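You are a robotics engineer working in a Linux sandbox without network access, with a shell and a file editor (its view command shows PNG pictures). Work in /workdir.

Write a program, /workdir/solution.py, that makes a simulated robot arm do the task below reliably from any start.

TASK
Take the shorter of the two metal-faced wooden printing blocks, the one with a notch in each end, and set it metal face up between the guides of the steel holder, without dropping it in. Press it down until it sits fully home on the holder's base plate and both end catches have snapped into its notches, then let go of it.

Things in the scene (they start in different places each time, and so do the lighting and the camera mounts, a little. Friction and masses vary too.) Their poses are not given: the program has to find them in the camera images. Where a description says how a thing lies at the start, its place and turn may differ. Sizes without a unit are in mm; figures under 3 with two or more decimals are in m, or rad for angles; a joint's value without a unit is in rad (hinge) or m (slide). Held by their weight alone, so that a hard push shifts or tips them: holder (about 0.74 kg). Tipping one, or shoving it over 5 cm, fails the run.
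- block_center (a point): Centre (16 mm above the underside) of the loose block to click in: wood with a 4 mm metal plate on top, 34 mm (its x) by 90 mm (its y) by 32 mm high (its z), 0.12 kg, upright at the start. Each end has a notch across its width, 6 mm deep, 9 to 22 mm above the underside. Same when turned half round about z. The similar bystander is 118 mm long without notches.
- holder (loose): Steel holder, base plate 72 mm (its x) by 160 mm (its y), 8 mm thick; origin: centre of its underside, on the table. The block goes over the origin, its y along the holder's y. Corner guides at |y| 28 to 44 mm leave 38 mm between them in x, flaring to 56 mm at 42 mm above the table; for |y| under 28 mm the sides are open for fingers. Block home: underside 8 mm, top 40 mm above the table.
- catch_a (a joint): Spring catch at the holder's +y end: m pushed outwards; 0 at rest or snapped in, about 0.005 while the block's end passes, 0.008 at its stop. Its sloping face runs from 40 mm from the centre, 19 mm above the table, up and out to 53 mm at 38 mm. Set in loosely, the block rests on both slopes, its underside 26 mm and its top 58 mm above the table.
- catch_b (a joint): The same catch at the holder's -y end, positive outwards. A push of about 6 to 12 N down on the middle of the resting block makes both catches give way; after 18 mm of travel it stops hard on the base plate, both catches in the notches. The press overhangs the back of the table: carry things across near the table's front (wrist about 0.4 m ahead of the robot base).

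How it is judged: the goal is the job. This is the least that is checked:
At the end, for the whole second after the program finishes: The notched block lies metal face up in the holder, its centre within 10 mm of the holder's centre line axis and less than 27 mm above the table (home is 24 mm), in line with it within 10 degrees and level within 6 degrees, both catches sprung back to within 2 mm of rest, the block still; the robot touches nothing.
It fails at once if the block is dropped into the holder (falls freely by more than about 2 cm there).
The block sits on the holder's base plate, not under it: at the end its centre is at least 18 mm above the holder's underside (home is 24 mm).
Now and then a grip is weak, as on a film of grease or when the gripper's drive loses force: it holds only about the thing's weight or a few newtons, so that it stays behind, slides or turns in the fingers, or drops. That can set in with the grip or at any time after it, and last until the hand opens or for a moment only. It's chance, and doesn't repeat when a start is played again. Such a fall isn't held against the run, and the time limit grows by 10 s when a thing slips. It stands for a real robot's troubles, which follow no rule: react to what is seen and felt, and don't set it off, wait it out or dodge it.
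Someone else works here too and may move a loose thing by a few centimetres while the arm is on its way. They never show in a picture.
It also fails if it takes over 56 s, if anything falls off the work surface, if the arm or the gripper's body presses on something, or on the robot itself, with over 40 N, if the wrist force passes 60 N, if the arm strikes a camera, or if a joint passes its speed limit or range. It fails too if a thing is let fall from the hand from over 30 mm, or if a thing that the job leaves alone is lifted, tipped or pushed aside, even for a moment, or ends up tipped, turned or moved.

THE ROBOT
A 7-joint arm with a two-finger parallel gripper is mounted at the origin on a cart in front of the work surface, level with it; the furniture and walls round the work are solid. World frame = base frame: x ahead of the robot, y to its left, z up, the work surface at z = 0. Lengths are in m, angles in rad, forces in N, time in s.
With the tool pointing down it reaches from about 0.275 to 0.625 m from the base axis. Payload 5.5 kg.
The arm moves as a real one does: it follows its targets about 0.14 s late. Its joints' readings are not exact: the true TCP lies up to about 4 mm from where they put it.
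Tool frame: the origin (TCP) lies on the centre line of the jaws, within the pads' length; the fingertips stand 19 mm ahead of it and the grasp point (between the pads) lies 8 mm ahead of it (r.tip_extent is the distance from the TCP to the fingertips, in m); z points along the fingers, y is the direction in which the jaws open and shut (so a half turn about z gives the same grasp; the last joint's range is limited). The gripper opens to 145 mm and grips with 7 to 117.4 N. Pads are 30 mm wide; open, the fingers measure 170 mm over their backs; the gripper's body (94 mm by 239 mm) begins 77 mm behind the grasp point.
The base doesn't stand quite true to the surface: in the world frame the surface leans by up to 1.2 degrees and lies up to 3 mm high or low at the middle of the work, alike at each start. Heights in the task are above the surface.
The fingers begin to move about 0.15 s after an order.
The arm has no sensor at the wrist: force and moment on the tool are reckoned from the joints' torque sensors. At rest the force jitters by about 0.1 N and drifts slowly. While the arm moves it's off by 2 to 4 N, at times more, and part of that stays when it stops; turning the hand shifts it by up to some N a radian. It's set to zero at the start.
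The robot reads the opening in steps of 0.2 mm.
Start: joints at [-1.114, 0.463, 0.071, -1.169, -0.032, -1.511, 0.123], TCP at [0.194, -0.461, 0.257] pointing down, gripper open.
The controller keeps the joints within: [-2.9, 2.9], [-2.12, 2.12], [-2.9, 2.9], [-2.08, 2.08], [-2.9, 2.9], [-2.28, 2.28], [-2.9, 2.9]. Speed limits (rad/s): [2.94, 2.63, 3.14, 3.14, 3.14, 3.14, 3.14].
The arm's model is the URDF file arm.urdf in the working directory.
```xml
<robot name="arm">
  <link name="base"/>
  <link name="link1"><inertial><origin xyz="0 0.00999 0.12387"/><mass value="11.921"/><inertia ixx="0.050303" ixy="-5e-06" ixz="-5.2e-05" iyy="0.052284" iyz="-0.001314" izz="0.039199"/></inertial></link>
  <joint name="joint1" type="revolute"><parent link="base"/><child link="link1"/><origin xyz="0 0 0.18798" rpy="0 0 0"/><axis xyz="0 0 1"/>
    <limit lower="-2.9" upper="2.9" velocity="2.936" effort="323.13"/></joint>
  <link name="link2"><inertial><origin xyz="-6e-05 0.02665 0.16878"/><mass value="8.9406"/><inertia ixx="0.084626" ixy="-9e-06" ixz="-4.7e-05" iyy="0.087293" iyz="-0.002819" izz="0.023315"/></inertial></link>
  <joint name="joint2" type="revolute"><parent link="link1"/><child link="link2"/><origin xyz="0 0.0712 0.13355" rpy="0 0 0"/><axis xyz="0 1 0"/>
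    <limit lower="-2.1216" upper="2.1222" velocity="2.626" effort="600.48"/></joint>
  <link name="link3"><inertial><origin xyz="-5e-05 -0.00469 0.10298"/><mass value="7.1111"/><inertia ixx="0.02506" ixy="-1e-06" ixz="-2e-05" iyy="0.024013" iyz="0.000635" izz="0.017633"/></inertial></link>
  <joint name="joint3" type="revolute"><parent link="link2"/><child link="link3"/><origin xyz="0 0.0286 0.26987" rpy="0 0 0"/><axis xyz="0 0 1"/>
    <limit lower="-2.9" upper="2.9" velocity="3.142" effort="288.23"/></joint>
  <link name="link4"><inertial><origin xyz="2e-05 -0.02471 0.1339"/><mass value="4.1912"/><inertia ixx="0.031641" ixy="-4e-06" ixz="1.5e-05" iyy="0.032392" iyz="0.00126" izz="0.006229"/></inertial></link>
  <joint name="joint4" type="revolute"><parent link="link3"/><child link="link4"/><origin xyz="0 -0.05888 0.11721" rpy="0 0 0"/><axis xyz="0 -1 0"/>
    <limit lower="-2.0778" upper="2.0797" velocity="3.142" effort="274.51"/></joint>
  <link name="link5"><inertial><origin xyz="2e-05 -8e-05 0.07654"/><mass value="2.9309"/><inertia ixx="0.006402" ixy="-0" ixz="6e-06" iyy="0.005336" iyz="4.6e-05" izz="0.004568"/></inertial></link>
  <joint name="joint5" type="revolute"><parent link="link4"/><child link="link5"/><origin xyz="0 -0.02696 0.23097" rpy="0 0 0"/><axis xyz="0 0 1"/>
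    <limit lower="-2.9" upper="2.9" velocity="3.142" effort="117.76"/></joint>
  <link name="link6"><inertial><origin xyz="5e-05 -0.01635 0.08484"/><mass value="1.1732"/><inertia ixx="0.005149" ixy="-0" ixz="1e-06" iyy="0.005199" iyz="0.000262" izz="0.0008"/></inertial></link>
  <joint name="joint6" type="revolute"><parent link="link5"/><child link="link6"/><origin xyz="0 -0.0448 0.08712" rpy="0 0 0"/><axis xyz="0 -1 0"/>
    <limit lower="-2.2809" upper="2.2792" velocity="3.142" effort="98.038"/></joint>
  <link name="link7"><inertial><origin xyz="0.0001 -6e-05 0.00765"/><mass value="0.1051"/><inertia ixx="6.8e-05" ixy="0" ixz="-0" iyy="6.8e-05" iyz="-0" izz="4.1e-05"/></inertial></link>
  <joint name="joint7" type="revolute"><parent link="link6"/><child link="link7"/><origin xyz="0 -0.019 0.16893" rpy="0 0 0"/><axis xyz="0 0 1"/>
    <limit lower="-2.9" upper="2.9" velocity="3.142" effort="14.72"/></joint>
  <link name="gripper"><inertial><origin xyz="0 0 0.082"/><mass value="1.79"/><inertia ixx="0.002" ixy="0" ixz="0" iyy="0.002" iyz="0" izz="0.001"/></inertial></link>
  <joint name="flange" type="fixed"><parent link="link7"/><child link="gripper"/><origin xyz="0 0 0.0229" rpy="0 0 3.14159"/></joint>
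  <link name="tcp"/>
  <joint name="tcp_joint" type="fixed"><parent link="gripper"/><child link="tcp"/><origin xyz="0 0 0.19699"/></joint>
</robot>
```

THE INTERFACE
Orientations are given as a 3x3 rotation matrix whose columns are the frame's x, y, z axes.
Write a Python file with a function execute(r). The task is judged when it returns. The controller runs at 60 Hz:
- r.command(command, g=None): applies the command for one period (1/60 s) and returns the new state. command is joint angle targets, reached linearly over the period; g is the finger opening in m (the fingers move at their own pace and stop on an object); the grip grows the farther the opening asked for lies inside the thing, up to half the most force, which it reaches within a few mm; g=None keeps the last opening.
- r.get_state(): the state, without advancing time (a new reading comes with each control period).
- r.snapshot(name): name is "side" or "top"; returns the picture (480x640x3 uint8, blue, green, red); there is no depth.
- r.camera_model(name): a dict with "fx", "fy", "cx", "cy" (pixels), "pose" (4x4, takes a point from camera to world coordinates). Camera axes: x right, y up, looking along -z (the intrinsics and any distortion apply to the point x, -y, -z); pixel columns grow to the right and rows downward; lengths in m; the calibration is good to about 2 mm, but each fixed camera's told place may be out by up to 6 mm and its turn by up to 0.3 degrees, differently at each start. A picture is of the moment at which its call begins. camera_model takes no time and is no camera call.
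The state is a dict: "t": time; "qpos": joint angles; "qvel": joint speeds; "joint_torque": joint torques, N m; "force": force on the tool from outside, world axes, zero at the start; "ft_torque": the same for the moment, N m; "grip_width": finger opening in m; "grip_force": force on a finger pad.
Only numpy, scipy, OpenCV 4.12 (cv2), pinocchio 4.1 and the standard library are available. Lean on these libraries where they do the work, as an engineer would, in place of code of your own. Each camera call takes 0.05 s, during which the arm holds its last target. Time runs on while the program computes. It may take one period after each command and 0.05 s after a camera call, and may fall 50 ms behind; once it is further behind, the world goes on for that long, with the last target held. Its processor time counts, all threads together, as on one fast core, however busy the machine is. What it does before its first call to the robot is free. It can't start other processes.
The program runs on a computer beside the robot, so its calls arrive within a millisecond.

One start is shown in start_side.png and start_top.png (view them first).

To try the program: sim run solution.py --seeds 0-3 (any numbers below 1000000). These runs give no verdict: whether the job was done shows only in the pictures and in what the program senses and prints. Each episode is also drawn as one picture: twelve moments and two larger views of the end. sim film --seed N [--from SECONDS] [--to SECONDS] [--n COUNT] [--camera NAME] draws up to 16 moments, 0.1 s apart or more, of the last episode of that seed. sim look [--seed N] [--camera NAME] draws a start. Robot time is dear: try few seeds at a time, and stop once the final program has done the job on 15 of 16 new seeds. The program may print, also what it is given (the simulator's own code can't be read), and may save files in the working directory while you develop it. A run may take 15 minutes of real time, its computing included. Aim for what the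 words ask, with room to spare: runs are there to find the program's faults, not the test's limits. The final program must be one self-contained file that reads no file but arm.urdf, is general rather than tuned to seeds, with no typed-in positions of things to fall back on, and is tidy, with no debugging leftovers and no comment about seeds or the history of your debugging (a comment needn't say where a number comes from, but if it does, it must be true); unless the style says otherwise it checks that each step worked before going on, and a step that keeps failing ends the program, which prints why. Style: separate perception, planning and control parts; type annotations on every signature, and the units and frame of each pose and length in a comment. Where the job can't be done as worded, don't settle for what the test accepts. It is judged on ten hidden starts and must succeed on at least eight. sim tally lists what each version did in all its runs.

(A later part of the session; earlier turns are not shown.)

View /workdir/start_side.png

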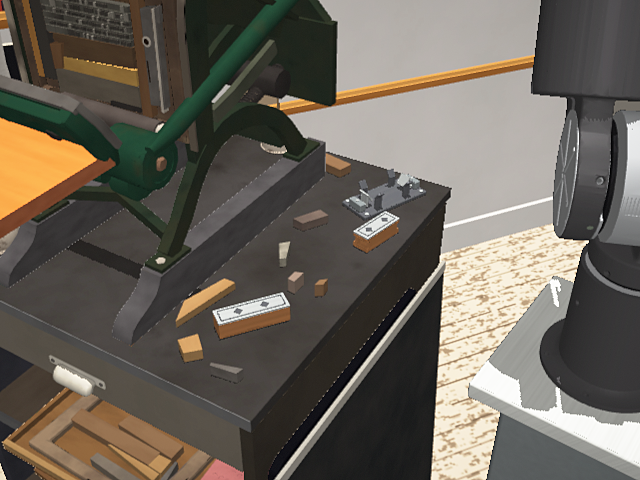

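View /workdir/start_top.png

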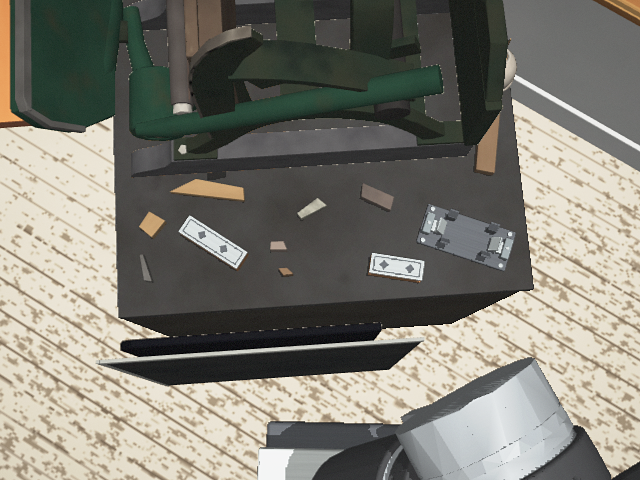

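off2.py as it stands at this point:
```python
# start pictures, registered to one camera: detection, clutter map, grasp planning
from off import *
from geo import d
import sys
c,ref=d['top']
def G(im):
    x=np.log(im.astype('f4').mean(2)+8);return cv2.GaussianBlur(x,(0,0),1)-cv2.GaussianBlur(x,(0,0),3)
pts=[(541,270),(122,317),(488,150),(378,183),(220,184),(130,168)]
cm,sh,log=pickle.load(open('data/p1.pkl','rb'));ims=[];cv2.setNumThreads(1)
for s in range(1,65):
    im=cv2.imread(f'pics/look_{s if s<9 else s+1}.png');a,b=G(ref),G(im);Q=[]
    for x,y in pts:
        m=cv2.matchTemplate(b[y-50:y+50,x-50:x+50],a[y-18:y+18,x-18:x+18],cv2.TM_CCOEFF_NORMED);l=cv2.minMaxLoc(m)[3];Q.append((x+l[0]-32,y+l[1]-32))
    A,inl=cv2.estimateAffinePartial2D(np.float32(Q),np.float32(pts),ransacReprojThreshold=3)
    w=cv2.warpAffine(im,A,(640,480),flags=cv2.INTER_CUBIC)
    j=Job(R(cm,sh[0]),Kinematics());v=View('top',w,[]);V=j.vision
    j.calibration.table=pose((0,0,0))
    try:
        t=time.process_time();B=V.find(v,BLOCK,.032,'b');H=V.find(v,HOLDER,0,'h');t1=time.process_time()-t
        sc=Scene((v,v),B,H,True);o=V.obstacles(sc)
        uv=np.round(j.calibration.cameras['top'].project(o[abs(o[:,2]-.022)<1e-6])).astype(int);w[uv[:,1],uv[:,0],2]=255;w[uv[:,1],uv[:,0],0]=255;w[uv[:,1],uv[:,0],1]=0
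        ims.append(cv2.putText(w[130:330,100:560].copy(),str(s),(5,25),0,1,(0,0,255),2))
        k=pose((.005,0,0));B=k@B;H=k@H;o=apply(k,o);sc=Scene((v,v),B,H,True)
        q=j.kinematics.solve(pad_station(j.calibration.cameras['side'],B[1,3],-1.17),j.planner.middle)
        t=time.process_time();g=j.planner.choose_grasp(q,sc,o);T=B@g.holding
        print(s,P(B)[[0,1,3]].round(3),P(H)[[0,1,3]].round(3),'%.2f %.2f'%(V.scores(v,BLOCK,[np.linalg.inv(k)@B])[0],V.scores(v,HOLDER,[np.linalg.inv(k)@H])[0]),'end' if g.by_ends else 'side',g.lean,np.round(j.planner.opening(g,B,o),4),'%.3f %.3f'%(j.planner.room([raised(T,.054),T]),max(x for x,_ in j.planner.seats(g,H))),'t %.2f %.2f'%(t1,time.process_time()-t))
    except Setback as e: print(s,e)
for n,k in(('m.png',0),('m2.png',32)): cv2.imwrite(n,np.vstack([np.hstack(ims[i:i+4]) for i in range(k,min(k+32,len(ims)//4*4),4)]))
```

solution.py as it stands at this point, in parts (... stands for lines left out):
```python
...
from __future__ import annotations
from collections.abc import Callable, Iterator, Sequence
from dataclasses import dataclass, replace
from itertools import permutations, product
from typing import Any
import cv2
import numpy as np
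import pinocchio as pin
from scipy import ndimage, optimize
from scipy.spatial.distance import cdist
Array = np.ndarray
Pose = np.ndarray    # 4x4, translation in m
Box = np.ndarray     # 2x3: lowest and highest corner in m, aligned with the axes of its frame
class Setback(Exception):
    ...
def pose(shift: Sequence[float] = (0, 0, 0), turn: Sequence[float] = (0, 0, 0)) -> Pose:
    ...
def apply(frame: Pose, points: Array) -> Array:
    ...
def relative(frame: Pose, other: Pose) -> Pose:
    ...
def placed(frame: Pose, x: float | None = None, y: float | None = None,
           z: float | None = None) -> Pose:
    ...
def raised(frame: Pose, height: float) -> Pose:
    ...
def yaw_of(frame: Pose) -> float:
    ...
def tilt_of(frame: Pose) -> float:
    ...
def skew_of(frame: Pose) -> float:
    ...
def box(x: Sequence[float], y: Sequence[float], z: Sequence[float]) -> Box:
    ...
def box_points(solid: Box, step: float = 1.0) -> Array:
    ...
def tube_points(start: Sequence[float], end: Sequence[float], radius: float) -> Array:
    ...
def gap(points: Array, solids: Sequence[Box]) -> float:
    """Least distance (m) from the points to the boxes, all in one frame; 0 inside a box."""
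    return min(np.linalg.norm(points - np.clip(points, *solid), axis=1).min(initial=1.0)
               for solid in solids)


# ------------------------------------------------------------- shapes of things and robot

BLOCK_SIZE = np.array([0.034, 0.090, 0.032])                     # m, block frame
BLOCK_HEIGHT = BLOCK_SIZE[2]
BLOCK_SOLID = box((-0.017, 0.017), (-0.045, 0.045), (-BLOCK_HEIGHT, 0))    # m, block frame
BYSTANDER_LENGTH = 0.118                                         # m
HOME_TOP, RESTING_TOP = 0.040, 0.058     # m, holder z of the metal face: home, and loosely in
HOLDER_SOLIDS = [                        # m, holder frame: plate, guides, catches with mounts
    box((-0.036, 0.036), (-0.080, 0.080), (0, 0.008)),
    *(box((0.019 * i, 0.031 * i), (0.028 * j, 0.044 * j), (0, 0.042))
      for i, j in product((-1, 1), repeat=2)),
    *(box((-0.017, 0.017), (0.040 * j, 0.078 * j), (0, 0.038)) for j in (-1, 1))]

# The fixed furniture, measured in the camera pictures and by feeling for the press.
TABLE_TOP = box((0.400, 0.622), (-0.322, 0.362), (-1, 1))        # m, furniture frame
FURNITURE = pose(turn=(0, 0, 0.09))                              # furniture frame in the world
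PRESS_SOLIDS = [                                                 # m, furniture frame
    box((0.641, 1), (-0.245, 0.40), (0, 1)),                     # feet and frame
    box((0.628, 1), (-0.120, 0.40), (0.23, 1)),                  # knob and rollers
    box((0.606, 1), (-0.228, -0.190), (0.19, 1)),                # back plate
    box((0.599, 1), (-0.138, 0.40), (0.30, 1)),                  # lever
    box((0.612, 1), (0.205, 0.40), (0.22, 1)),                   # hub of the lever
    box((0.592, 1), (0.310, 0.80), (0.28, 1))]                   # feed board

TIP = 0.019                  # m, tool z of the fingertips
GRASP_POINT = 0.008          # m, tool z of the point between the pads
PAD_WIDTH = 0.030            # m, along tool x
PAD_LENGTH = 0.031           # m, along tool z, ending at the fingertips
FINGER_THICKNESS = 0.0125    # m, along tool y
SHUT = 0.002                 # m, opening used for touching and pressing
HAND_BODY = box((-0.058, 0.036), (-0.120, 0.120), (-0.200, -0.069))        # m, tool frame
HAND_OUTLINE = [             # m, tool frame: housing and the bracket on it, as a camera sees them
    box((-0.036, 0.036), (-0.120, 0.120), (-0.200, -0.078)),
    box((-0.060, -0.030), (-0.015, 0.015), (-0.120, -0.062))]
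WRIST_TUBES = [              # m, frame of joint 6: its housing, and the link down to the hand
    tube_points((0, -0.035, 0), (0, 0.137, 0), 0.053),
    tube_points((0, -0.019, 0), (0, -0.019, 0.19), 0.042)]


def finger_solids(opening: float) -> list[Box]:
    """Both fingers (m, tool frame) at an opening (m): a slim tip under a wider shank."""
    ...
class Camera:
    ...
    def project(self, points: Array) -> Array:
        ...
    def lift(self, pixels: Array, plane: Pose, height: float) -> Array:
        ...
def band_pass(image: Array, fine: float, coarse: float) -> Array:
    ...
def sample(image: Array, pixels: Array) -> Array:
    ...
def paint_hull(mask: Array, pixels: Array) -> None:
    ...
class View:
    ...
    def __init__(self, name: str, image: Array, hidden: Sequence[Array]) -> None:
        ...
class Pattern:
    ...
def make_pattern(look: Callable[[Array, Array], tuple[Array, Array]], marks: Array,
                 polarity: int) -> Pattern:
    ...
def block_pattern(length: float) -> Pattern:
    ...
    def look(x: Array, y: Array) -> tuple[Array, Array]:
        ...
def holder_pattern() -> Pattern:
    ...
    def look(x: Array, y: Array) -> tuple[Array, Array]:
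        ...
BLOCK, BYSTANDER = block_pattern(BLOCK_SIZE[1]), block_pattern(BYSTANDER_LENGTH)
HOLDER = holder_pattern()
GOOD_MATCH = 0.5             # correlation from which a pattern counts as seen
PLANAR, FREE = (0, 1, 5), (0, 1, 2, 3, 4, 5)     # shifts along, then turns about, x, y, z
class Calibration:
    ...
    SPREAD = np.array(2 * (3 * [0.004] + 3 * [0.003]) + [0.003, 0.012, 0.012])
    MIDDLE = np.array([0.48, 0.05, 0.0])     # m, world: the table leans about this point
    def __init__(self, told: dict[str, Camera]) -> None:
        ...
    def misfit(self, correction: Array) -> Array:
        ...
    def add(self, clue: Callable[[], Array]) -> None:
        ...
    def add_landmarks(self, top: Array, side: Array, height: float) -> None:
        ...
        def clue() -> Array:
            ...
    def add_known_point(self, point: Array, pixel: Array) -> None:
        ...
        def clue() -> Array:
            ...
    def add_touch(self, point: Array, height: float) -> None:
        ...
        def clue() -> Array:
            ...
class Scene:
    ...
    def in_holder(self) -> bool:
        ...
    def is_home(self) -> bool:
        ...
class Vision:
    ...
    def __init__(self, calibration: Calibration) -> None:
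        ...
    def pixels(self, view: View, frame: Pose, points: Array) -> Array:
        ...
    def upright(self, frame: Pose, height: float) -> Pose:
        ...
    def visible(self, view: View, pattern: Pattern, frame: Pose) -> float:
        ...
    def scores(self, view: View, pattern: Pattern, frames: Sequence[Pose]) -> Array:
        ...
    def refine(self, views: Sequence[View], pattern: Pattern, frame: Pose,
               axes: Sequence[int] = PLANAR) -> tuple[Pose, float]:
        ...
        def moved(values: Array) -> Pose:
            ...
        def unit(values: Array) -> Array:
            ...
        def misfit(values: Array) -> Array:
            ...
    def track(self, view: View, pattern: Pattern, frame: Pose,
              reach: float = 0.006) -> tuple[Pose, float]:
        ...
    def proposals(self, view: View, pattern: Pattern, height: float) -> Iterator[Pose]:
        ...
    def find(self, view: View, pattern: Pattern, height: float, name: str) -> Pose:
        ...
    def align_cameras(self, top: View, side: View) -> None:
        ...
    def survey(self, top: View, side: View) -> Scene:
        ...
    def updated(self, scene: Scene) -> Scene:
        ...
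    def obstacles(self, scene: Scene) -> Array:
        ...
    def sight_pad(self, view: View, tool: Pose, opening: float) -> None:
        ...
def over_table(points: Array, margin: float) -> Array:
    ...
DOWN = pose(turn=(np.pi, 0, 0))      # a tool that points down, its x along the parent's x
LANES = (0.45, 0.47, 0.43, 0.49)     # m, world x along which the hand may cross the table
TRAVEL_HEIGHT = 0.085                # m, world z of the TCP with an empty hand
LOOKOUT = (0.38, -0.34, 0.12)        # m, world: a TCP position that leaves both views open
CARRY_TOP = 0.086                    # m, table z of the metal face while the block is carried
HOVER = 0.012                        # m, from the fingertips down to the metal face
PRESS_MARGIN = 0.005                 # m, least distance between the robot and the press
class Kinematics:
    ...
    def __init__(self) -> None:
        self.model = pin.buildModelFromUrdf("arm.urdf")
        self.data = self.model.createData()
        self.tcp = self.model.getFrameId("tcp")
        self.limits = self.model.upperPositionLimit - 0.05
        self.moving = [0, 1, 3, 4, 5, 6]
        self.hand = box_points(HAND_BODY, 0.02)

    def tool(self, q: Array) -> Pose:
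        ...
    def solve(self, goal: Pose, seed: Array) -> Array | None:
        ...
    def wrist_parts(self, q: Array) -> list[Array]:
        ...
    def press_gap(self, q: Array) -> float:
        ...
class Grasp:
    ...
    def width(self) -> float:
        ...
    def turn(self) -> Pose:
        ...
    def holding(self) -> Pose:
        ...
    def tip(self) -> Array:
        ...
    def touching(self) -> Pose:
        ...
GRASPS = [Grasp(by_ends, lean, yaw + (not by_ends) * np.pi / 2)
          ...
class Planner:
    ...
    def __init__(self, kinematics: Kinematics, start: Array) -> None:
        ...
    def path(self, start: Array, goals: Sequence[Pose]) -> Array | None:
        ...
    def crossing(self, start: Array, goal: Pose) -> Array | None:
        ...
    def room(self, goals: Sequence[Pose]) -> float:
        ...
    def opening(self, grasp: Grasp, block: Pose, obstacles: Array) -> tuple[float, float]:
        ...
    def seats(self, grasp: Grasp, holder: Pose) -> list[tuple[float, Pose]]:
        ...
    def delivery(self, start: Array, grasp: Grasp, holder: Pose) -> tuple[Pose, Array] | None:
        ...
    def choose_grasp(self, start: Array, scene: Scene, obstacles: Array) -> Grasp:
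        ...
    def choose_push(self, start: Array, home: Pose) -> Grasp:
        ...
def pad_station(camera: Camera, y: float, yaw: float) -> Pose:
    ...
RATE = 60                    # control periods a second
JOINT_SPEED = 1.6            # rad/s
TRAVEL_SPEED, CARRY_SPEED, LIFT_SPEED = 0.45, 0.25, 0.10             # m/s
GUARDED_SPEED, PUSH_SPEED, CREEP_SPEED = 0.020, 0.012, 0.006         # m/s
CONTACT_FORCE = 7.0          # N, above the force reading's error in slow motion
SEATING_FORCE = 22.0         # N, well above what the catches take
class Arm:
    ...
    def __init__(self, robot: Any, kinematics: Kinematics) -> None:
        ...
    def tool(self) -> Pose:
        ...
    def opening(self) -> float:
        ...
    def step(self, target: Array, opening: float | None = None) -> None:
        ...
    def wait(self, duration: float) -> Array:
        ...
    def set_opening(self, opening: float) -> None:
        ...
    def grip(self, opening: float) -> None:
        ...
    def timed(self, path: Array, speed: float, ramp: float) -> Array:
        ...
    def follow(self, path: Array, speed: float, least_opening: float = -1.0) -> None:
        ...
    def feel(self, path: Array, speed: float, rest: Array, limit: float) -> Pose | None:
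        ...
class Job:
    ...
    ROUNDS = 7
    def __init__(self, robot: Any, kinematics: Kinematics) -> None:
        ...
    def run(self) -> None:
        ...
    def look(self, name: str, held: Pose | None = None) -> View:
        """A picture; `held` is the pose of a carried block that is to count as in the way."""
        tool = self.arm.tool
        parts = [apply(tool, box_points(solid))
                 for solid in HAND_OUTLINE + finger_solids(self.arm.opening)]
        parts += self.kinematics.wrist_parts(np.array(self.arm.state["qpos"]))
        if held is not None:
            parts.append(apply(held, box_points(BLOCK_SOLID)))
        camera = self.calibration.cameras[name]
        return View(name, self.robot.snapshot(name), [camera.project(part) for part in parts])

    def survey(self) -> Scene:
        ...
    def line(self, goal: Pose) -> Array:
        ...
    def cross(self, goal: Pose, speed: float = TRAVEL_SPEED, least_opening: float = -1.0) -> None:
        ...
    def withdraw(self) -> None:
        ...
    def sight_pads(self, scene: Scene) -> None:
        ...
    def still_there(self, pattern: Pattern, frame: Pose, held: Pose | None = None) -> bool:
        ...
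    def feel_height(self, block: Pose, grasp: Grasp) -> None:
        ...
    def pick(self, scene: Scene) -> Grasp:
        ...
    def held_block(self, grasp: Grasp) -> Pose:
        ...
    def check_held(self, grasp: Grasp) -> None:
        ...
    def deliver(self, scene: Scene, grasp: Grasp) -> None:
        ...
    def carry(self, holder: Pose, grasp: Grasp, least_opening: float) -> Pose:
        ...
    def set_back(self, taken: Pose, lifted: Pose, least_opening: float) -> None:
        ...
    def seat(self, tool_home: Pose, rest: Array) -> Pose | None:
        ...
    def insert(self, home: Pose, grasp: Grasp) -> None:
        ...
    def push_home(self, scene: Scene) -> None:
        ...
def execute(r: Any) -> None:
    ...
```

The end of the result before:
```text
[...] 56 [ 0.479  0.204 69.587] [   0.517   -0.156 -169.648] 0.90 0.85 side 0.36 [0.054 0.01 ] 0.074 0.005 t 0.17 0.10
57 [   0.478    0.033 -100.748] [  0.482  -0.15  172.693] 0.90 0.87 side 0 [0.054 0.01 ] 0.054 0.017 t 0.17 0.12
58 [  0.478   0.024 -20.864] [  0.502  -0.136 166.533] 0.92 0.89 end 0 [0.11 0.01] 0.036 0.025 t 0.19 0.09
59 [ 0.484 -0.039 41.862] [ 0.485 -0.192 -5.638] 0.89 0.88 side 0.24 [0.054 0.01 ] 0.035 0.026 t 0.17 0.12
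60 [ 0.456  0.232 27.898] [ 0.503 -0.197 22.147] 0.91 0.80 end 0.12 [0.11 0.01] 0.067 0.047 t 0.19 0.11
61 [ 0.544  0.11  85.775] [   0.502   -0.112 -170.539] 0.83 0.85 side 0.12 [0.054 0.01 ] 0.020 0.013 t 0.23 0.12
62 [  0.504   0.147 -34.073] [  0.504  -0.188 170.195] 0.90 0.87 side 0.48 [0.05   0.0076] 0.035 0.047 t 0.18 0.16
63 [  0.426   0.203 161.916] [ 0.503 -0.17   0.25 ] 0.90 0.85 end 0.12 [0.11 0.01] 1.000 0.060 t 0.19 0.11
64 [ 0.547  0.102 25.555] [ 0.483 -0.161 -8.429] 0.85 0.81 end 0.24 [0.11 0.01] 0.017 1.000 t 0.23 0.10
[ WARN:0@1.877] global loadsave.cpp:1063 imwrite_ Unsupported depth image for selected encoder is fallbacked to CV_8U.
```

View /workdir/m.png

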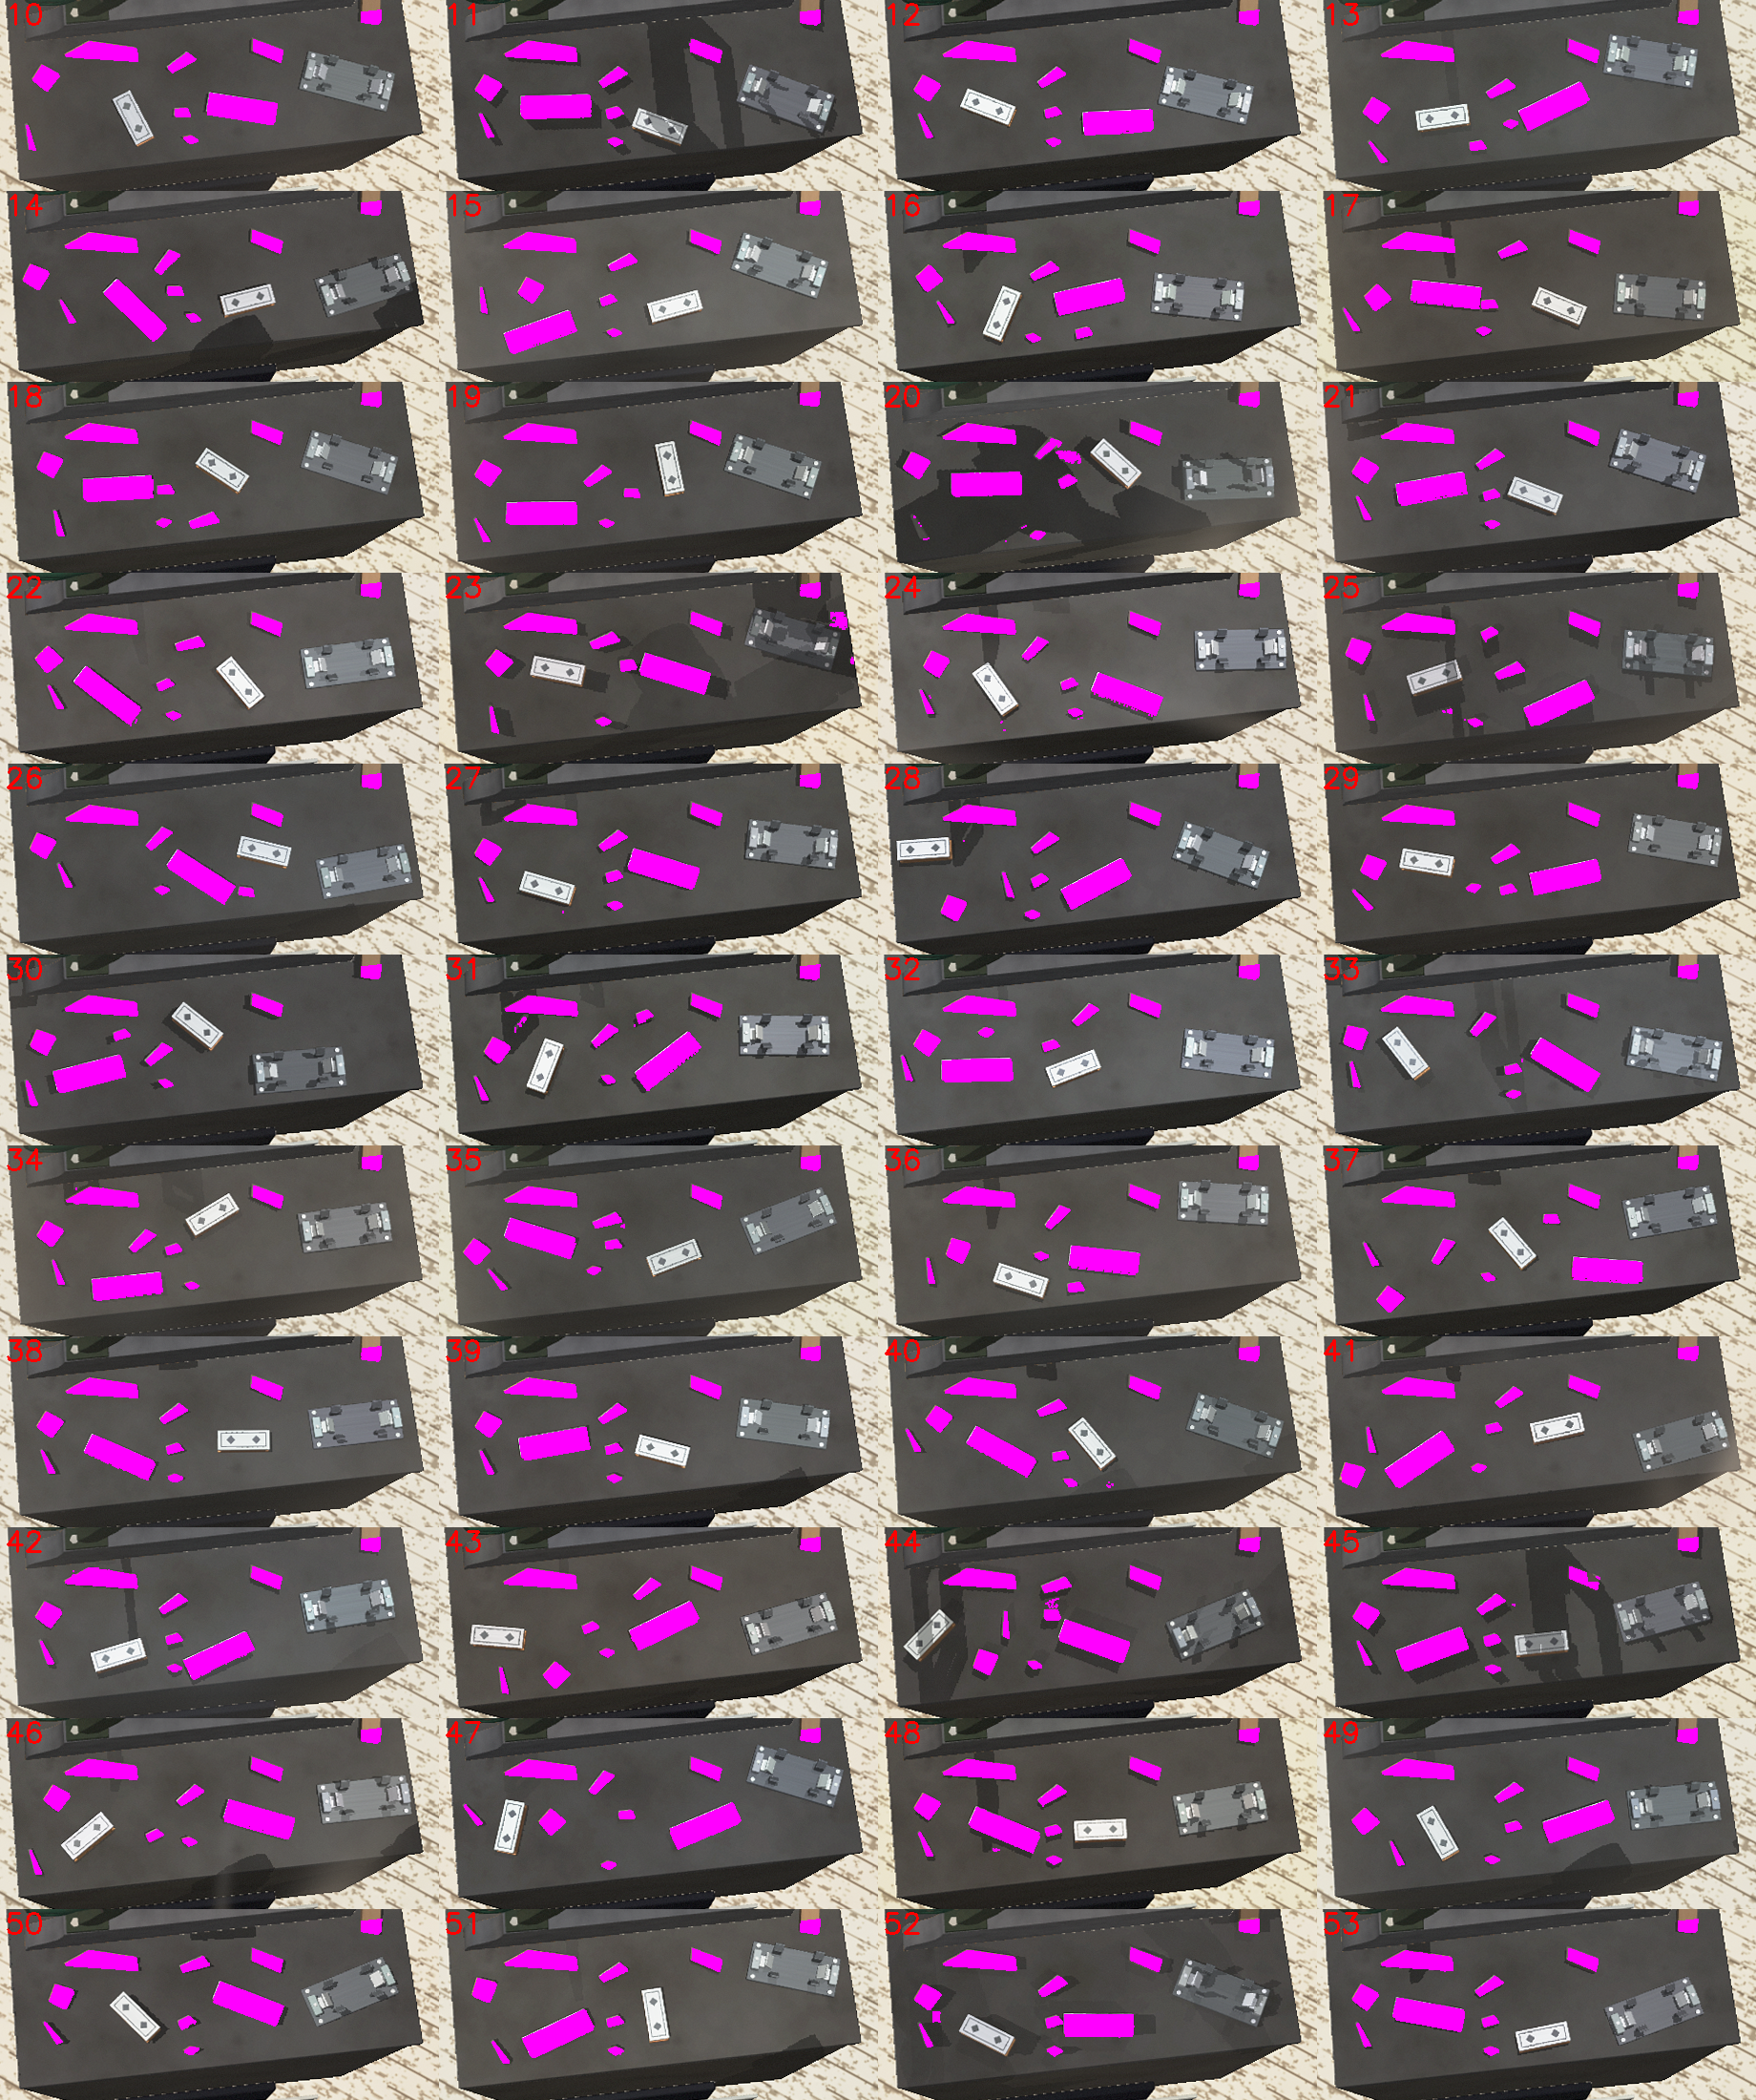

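```bash
cd /workdir; python3 - <<'E'
s=open('solution.py').read()
a=s.index("    box((0.641, 1)");b=s.index("TIP = 0.019")
s=s[:a]+'''    box((0.646, 1), (-0.245, 0.40), (0, 1)),                     # feet and frame
    box((0.630, 1), (-0.120, -0.050), (0.23, 1)),                # knob
    box((0.607, 1), (-0.225, -0.192), (0.19, 1)),                # back plate
    box((0.600, 1), (-0.135, 0.40), (0.30, 1)),                  # lever
    box((0.619, 1), (0.205, 0.40), (0.22, 1)),                   # hub of the lever
    box((0.595, 1), (0.310, 0.80), (0.28, 1))]                   # feed board

'''+s[b:]
a=s.index("HAND_BODY = ");b=s.index("WRIST_TUBES = ")
s=s[:a]+'''HAND_SOLIDS = [              # m, tool frame: the gripper's housing, and the bracket on it
    box((-0.036, 0.036), (-0.120, 0.120), (-0.200, -0.078)),
    box((-0.060, -0.030), (-0.020, 0.020), (-0.125, -0.062))]
'''+s[b:]
s=s.replace("HAND_OUTLINE","HAND_SOLIDS").replace("box_points(HAND_BODY, 0.02)","np.concatenate([box_points(solid, 0.02) for solid in HAND_SOLIDS])")
open('solution.py','w').write(s)
s=open('off2.py').read()
s=s.replace("    except Setback as e: print(s,e)","""    except Setback as e:
        print(s,e)
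        if 'grasp' in str(e):
            print('   ',P(B),P(H),q is None)
            for g in GRASPS:
                T=B@g.holding;a,b=j.planner.room([raised(T,.054),T]),max(x for x,_ in j.planner.seats(g,H))
                if min(a,b)>0:
                    ap=j.planner.crossing(q,raised(T,.054));print('     ',g,'%.3f %.3f'%(a,b),j.planner.opening(g,B,o),ap is not None,ap is not None and j.planner.delivery(ap[-1],g,H) is not None)""")
open('off2.py','w').write(s)
E
OMP_NUM_THREADS=1 python3 off.py 2>&1| grep contact;OMP_NUM_THREADS=1 python3 off2.py | cut -c1-170
```

```text
contact [ 0.5052 -0.1502  0.075 ] 0.017096123091246862
contact [0.5291 0.05   0.065 ] 0.007708237415780045
contact [0.4866 0.24   0.065 ] 0.009915388631776323
contact [0.4782 0.3497 0.0645] 0.007741057612014379
1 [   0.503    0.135 -103.147] [ 0.493 -0.127 20.529] 0.89 0.87 side 0 [0.044 0.005] 0.020 0.014 t 0.21 0.14
2 [  0.485   0.221 156.487] [  0.518  -0.149 -18.691] 0.88 0.88 side 0.48 [0.054 0.01 ] 0.030 0.030 t 0.17 0.14
3 [ 0.538  0.111 41.2  ] [   0.466   -0.152 -176.347] 0.90 0.91 side -0.48 [0.054 0.01 ] 0.008 0.037 t 0.19 0.11
4 [  0.479   0.237 -18.777] [  0.504  -0.15  160.823] 0.88 0.87 side 0.48 [0.054 0.01 ] 0.027 0.034 t 0.19 0.17
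5 [ 0.498  0.077 44.58 ] [  0.499  -0.162 170.326] 0.89 0.88 side 0.36 [0.054 0.01 ] 0.033 0.017 t 0.22 0.13
6 [0.484 0.043 0.337] [  0.565  -0.185 174.033] 0.88 0.85 end 0.24 [0.108 0.009] 1.000 0.040 t 0.20 0.17
7 the b is not to be seen face up
8 no grasp leaves room for the hand at both the block and the holder
    [   0.5156    0.1334    0.032  -123.0492    0.    ] [   0.5313   -0.1861    0.     -166.7167    0.    ] False
      Grasp(by_ends=False, lean=-0.48, yaw=4.71238898038469) 0.043 0.007 (np.float64(0.054000000000000006), np.float64(0.01)) False False
      Grasp(by_ends=False, lean=0.48, yaw=1.5707963267948966) 0.043 0.007 (np.float64(0.054000000000000006), np.float64(0.01)) False False
      Grasp(by_ends=True, lean=-0.24, yaw=0.0) 0.004 0.058 (np.float64(0.108), np.float64(0.008745989878869875)) False False
      Grasp(by_ends=True, lean=-0.12, yaw=0.0) 0.004 0.028 (np.float64(0.108), np.float64(0.00874598987886982)) False False
      Grasp(by_ends=True, lean=0.12, yaw=3.141592653589793) 0.004 0.028 (np.float64(0.108), np.float64(0.00874598987886982)) False False
      Grasp(by_ends=True, lean=0.24, yaw=3.141592653589793) 0.004 0.061 (np.float64(0.108), np.float64(0.008745989878869875)) False False
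9 [  0.499   0.057 128.6  ] [   0.505   -0.146 -167.302] 0.88 0.85 side -0.48 [0.054 0.01 ] 0.084 0.020 t 0.21 0.14
10 [  0.462   0.212 -63.229] [  0.524  -0.166 -15.988] 0.89 0.88 side 0.24 [0.054 0.01 ] 0.109 0.007 t 0.18 0.11
11 [  0.445   0.061 158.606] [  0.493  -0.163 158.418] 0.88 0.85 side 0.24 [0.054 0.01 ] 0.052 0.032 t 0.21 0.16
12 [  0.482   0.252 157.855] [  0.5    -0.13  165.317] 0.89 0.85 end 0.12 [0.11 0.01] 0.026 0.063 t 0.22 0.15
13 [0.463 0.225 7.261] [  0.561  -0.143 168.907] 0.88 0.90 end 0.24 [0.11 0.01] 1.000 0.035 t 0.17 0.10
14 [   0.474    0.014 -166.675] [ 0.5   -0.194 16.579] 0.88 0.85 end 0.12 [0.11 0.01] 1.000 0.054 t 0.20 0.12
15 [ 0.463  0.035 14.346] [  0.536  -0.155 159.386] 0.89 0.85 side 0.48 [0.054 0.01 ] 0.034 0.027 t 0.19 0.10
16 [ 0.454  0.228 66.947] [  0.481  -0.115 173.029] 0.90 0.86 side 0.12 [0.054  0.0092] 0.060 0.023 t 0.18 0.13
17 [  0.463   0.024 155.949] [  0.48   -0.155 173.989] 0.91 0.90 side 0.36 [0.054 0.01 ] 0.053 0.026 t 0.17 0.11
18 [  0.511   0.057 -34.765] [  0.525  -0.169 161.021] 0.91 0.89 side 0.48 [0.054 0.01 ] 0.040 0.042 t 0.19 0.12
19 [  0.515   0.043 -79.718] [  0.519  -0.142 159.941] 0.87 0.86 end 0 [0.11 0.01] 0.007 0.009 t 0.19 0.10
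20 [  0.524   0.03  136.425] [ 0.495 -0.169  1.095] 0.90 0.89 side 0.48 [0.054 0.01 ] 0.049 0.017 t 0.18 0.14
21 [  0.468   0.065 -22.268] [  0.528  -0.155 -18.936] 0.90 0.82 side 0.48 [0.054 0.01 ] 0.055 0.030 t 0.19 0.12
22 [  0.473   0.027 128.556] [   0.507   -0.166 -173.105] 0.89 0.86 end 0.24 [0.11 0.01] 0.035 1.000 t 0.18 0.09
23 [  0.498   0.237 -12.271] [  0.551  -0.178 162.155] 0.90 0.90 side 0.48 [0.054 0.01 ] 0.017 0.036 t 0.21 0.15
24 [  0.466   0.24  -55.139] [   0.531   -0.192 -179.716] 0.86 0.81 side 0.36 [0.054 0.01 ] 0.098 0.014 t 0.19 0.12
25 [ 0.486  0.239 17.568] [ 0.525 -0.172 -6.124] 0.90 0.84 end 0.12 [0.11 0.01] 0.058 0.043 t 0.21 0.10
26 [  0.511  -0.016 165.506] [ 0.475 -0.193  9.505] 0.86 0.89 end 0.12 [0.11 0.01] 0.042 1.000 t 0.22 0.17
27 [  0.452   0.255 162.74 ] [  0.525  -0.176 171.964] 0.88 0.85 side 0.48 [0.054 0.01 ] 0.045 0.027 t 0.20 0.12
28 no grasp leaves room for the hand at both the block and the holder
    [0.5217 0.3638 0.032  3.156  0.    ] [  0.5062  -0.1571   0.     158.7039   0.    ] False
      Grasp(by_ends=True, lean=-0.24, yaw=3.141592653589793) 0.036 0.069 (np.float64(0.102), np.float64(0.005587243550529253)) False False
      Grasp(by_ends=True, lean=0.12, yaw=0.0) 0.026 0.047 (np.float64(0.102), np.float64(0.005587243550529253)) False False
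      Grasp(by_ends=True, lean=0.24, yaw=0.0) 0.048 0.069 (np.float64(0.102), np.float64(0.005587243550529253)) False False
29 [  0.496   0.252 169.407] [  0.532  -0.185 -10.761] 0.88 0.89 side 0.48 [0.054 0.01 ] 0.016 0.034 t 0.18 0.14
30 [  0.543   0.1   139.931] [   0.464   -0.078 -175.858] 0.90 0.89 side -0.48 [0.054 0.01 ] 0.017 0.031 t 0.17 0.08
31 [ 0.475  0.259 68.967] [  0.525  -0.162 178.619] 0.88 0.72 side 0.48 [0.054 0.01 ] 0.090 0.011 t 0.17 0.10
32 [ 0.468  0.105 20.25 ] [  0.492  -0.169 171.786] 0.88 0.82 end 0 [0.11 0.01] 0.059 0.030 t 0.17 0.14
33 [  0.498   0.289 127.187] [  0.492  -0.182 -11.258] 0.81 0.80 side 0.24 [0.054 0.01 ] 0.029 0.028 t 0.18 0.12
34 [   0.545    0.074 -149.522] [ 0.522 -0.161  6.739] 0.89 0.88 end 0.24 [0.11   0.0094] 0.013 1.000 t 0.20 0.09
35 [   0.47     0.036 -159.858] [   0.534   -0.17  -159.671] 0.89 0.91 end -0.12 [0.11 0.01] 0.029 0.024 t 0.21 0.11
36 [  0.432   0.195 160.963] [ 0.567 -0.163 -4.373] 0.90 0.85 end 0.24 [0.11 0.01] 1.000 0.042 t 0.20 0.11
37 [  0.496   0.104 129.322] [   0.55    -0.176 -170.849] 0.90 0.86 end 0.24 [0.11 0.01] 0.007 0.050 t 0.20 0.12
38 [ 0.483  0.021 -0.531] [ 0.512 -0.179  6.103] 0.89 0.89 end 0.12 [0.11 0.01] 1.000 0.050 t 0.20 0.10
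39 [  0.465   0.056 -15.666] [  0.513  -0.16  171.078] 0.87 0.89 side 0.48 [0.054 0.01 ] 0.047 0.025 t 0.24 0.12
40 [  0.479   0.072 -51.41 ] [  0.51   -0.182 159.872] 0.89 0.88 side -0.24 [0.05   0.0071] 0.063 0.025 t 0.22 0.15
41 [   0.505    0.026 -168.128] [   0.482   -0.193 -164.905] 0.89 0.92 side 0.48 [0.054 0.01 ] 0.020 0.029 t 0.21 0.17
42 [ 0.445  0.237 16.12 ] [   0.53    -0.166 -171.105] 0.86 0.83 end 0.12 [0.11 0.01] 1.000 0.035 t 0.20 0.10
43 no grasp leaves room for the hand at both the block and the holder
    [  0.4794   0.3411   0.032  174.1468   0.    ] [ 0.4964 -0.1695  0.     15.5131  0.    ] False
      Grasp(by_ends=False, lean=-0.48, yaw=1.5707963267948966) 0.001 0.020 (np.float64(0.05), np.float64(0.008)) False False
      Grasp(by_ends=False, lean=0.48, yaw=4.71238898038469) 0.001 0.020 (np.float64(0.05), np.float64(0.008)) False False
      Grasp(by_ends=True, lean=-0.24, yaw=0.0) 0.077 1.000 (np.float64(0.11), np.float64(0.01)) False False
      Grasp(by_ends=True, lean=-0.12, yaw=0.0) 0.051 0.061 (np.float64(0.11), np.float64(0.01)) False False
      Grasp(by_ends=True, lean=0, yaw=0.0) 0.029 0.026 (np.float64(0.11), np.float64(0.01)) False False
      Grasp(by_ends=True, lean=0, yaw=3.141592653589793) 0.029 0.026 (np.float64(0.11), np.float64(0.01)) False False
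      Grasp(by_ends=True, lean=0.12, yaw=3.141592653589793) 0.051 0.061 (np.float64(0.11), np.float64(0.01)) False False
      Grasp(by_ends=True, lean=0.24, yaw=3.141592653589793) 0.081 1.000 (np.float64(0.11), np.float64(0.01)) False False
44 no grasp leaves room for the hand at both the block and the holder
    [   0.4829    0.3544    0.032  -133.7988    0.    ] [   0.4964   -0.1463    0.     -158.5264    0.    ] False
      Grasp(by_ends=False, lean=-0.48, yaw=4.71238898038469) 0.032 0.029 (np.float64(0.054000000000000006), np.float64(0.01)) False False
      Grasp(by_ends=False, lean=-0.36, yaw=4.71238898038469) 0.017 0.020 (np.float64(0.054000000000000006), np.float64(0.01)) False False
      Grasp(by_ends=False, lean=-0.24, yaw=4.71238898038469) 0.001 0.015 (np.float64(0.054000000000000006), np.float64(0.01)) False False
      Grasp(by_ends=False, lean=0.24, yaw=1.5707963267948966) 0.001 0.015 (np.float64(0.054000000000000006), np.float64(0.01)) False False
      Grasp(by_ends=False, lean=0.36, yaw=1.5707963267948966) 0.017 0.020 (np.float64(0.054000000000000006), np.float64(0.01)) False False
      Grasp(by_ends=False, lean=0.48, yaw=1.5707963267948966) 0.032 0.029 (np.float64(0.054000000000000006), np.float64(0.01)) False False
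      Grasp(by_ends=True, lean=0, yaw=3.141592653589793) 0.000 0.030 (np.float64(0.11), np.float64(0.01)) False False
      Grasp(by_ends=True, lean=0.12, yaw=3.141592653589793) 0.004 0.062 (np.float64(0.11), np.float64(0.01)) False False
      Grasp(by_ends=True, lean=0.24, yaw=3.141592653589793) 0.020 1.000 (np.float64(0.11), np.float64(0.01)) False False
45 [   0.463    0.054 -174.783] [   0.518   -0.16  -165.805] 0.86 0.85 side 0.48 [0.054 0.01 ] 0.024 0.020 t 0.20 0.12
46 [ 0.464  0.291 39.492] [ 0.523 -0.196  5.414] 0.87 0.85 side 0.48 [0.054 0.01 ] 0.042 0.023 t 0.20 0.15
47 [ 0.481  0.32  77.416] [  0.566  -0.183 162.005] 0.87 0.88 side 0.48 [0.05   0.0078] 0.095 0.036 t 0.20 0.13
48 [0.47  0.058 1.607] [   0.508   -0.156 -170.968] 0.88 0.81 side 0.48 [0.054 0.01 ] 0.020 0.015 t 0.21 0.11
49 [  0.469   0.234 -60.638] [ 0.512 -0.182  5.474] 0.89 0.88 end 0.24 [0.11 0.01] 0.010 1.000 t 0.22 0.11
50 [  0.48    0.209 -45.453] [   0.522   -0.17  -158.476] 0.89 0.88 side -0.48 [0.054 0.01 ] 0.079 0.020 t 0.20 0.15
51 no grasp leaves room for the hand at both the block and the holder
    [ 0.4813  0.0678  0.032  98.2894  0.    ] [  0.562   -0.1804   0.     167.1473   0.    ] False
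      Grasp(by_ends=True, lean=0.12, yaw=0.0) 0.004 0.008 (np.float64(0.11), np.float64(0.01)) False False
      Grasp(by_ends=True, lean=0.12, yaw=3.141592653589793) 0.004 0.008 (np.float64(0.11), np.float64(0.01)) False False
      Grasp(by_ends=True, lean=0.24, yaw=0.0) 0.004 0.033 (np.float64(0.11), np.float64(0.01)) False False
      Grasp(by_ends=True, lean=0.24, yaw=3.141592653589793) 0.004 0.033 (np.float64(0.11), np.float64(0.01)) False False
52 [  0.45    0.254 152.153] [  0.52   -0.158 157.466] 0.91 0.89 side 0.36 [0.054 0.01 ] 0.052 0.031 t 0.19 0.13
53 [   0.443    0.052 -169.114] [ 0.488 -0.146 19.8  ] 0.89 0.86 side 0.36 [0.054 0.01 ] 0.032 0.025 t 0.18 0.13
54 [ 0.502  0.08  34.905] [   0.471   -0.113 -176.442] 0.90 0.89 side 0 [0.048 0.007] 0.013 0.024 t 0.21 0.13
55 [  0.484   0.072 -88.535] [  0.487  -0.072 167.75 ] 0.83 0.78 side 0.24 [0.054 0.01 ] 1.000 0.025 t 0.18 0.10
56 [ 0.479  0.204 69.587] [   0.517   -0.156 -169.648] 0.90 0.85 end 0 [0.11 0.01] 0.007 0.009 t 0.20 0.12
57 [   0.478    0.033 -100.748] [  0.482  -0.15  172.693] 0.90 0.87 side 0 [0.054 0.01 ] 0.055 0.018 t 0.21 0.12
58 [  0.478   0.024 -20.864] [  0.502  -0.136 166.533] 0.92 0.89 end 0 [0.11 0.01] 0.037 0.026 t 0.19 0.13
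59 [ 0.484 -0.039 41.862] [ 0.485 -0.192 -5.638] 0.89 0.88 side 0.24 [0.054 0.01 ] 0.036 0.028 t 0.19 0.14
60 [ 0.456  0.232 27.898] [ 0.503 -0.197 22.147] 0.91 0.80 end 0.12 [0.11 0.01] 0.068 0.048 t 0.23 0.13
61 [ 0.544  0.11  85.775] [   0.502   -0.112 -170.539] 0.83 0.85 side 0.12 [0.054 0.01 ] 0.021 0.013 t 0.21 0.12
62 [  0.504   0.147 -34.073] [  0.504  -0.188 170.195] 0.90 0.87 side 0.48 [0.05   0.0076] 0.038 0.050 t 0.20 0.17
63 [  0.426   0.203 161.916] [ 0.503 -0.17   0.25 ] 0.90 0.85 end 0.12 [0.11 0.01] 1.000 0.061 t 0.19 0.11
64 [ 0.547  0.102 25.555] [ 0.483 -0.161 -8.429] 0.85 0.81 end 0.24 [0.11 0.01] 0.018 1.000 t 0.20 0.08
```

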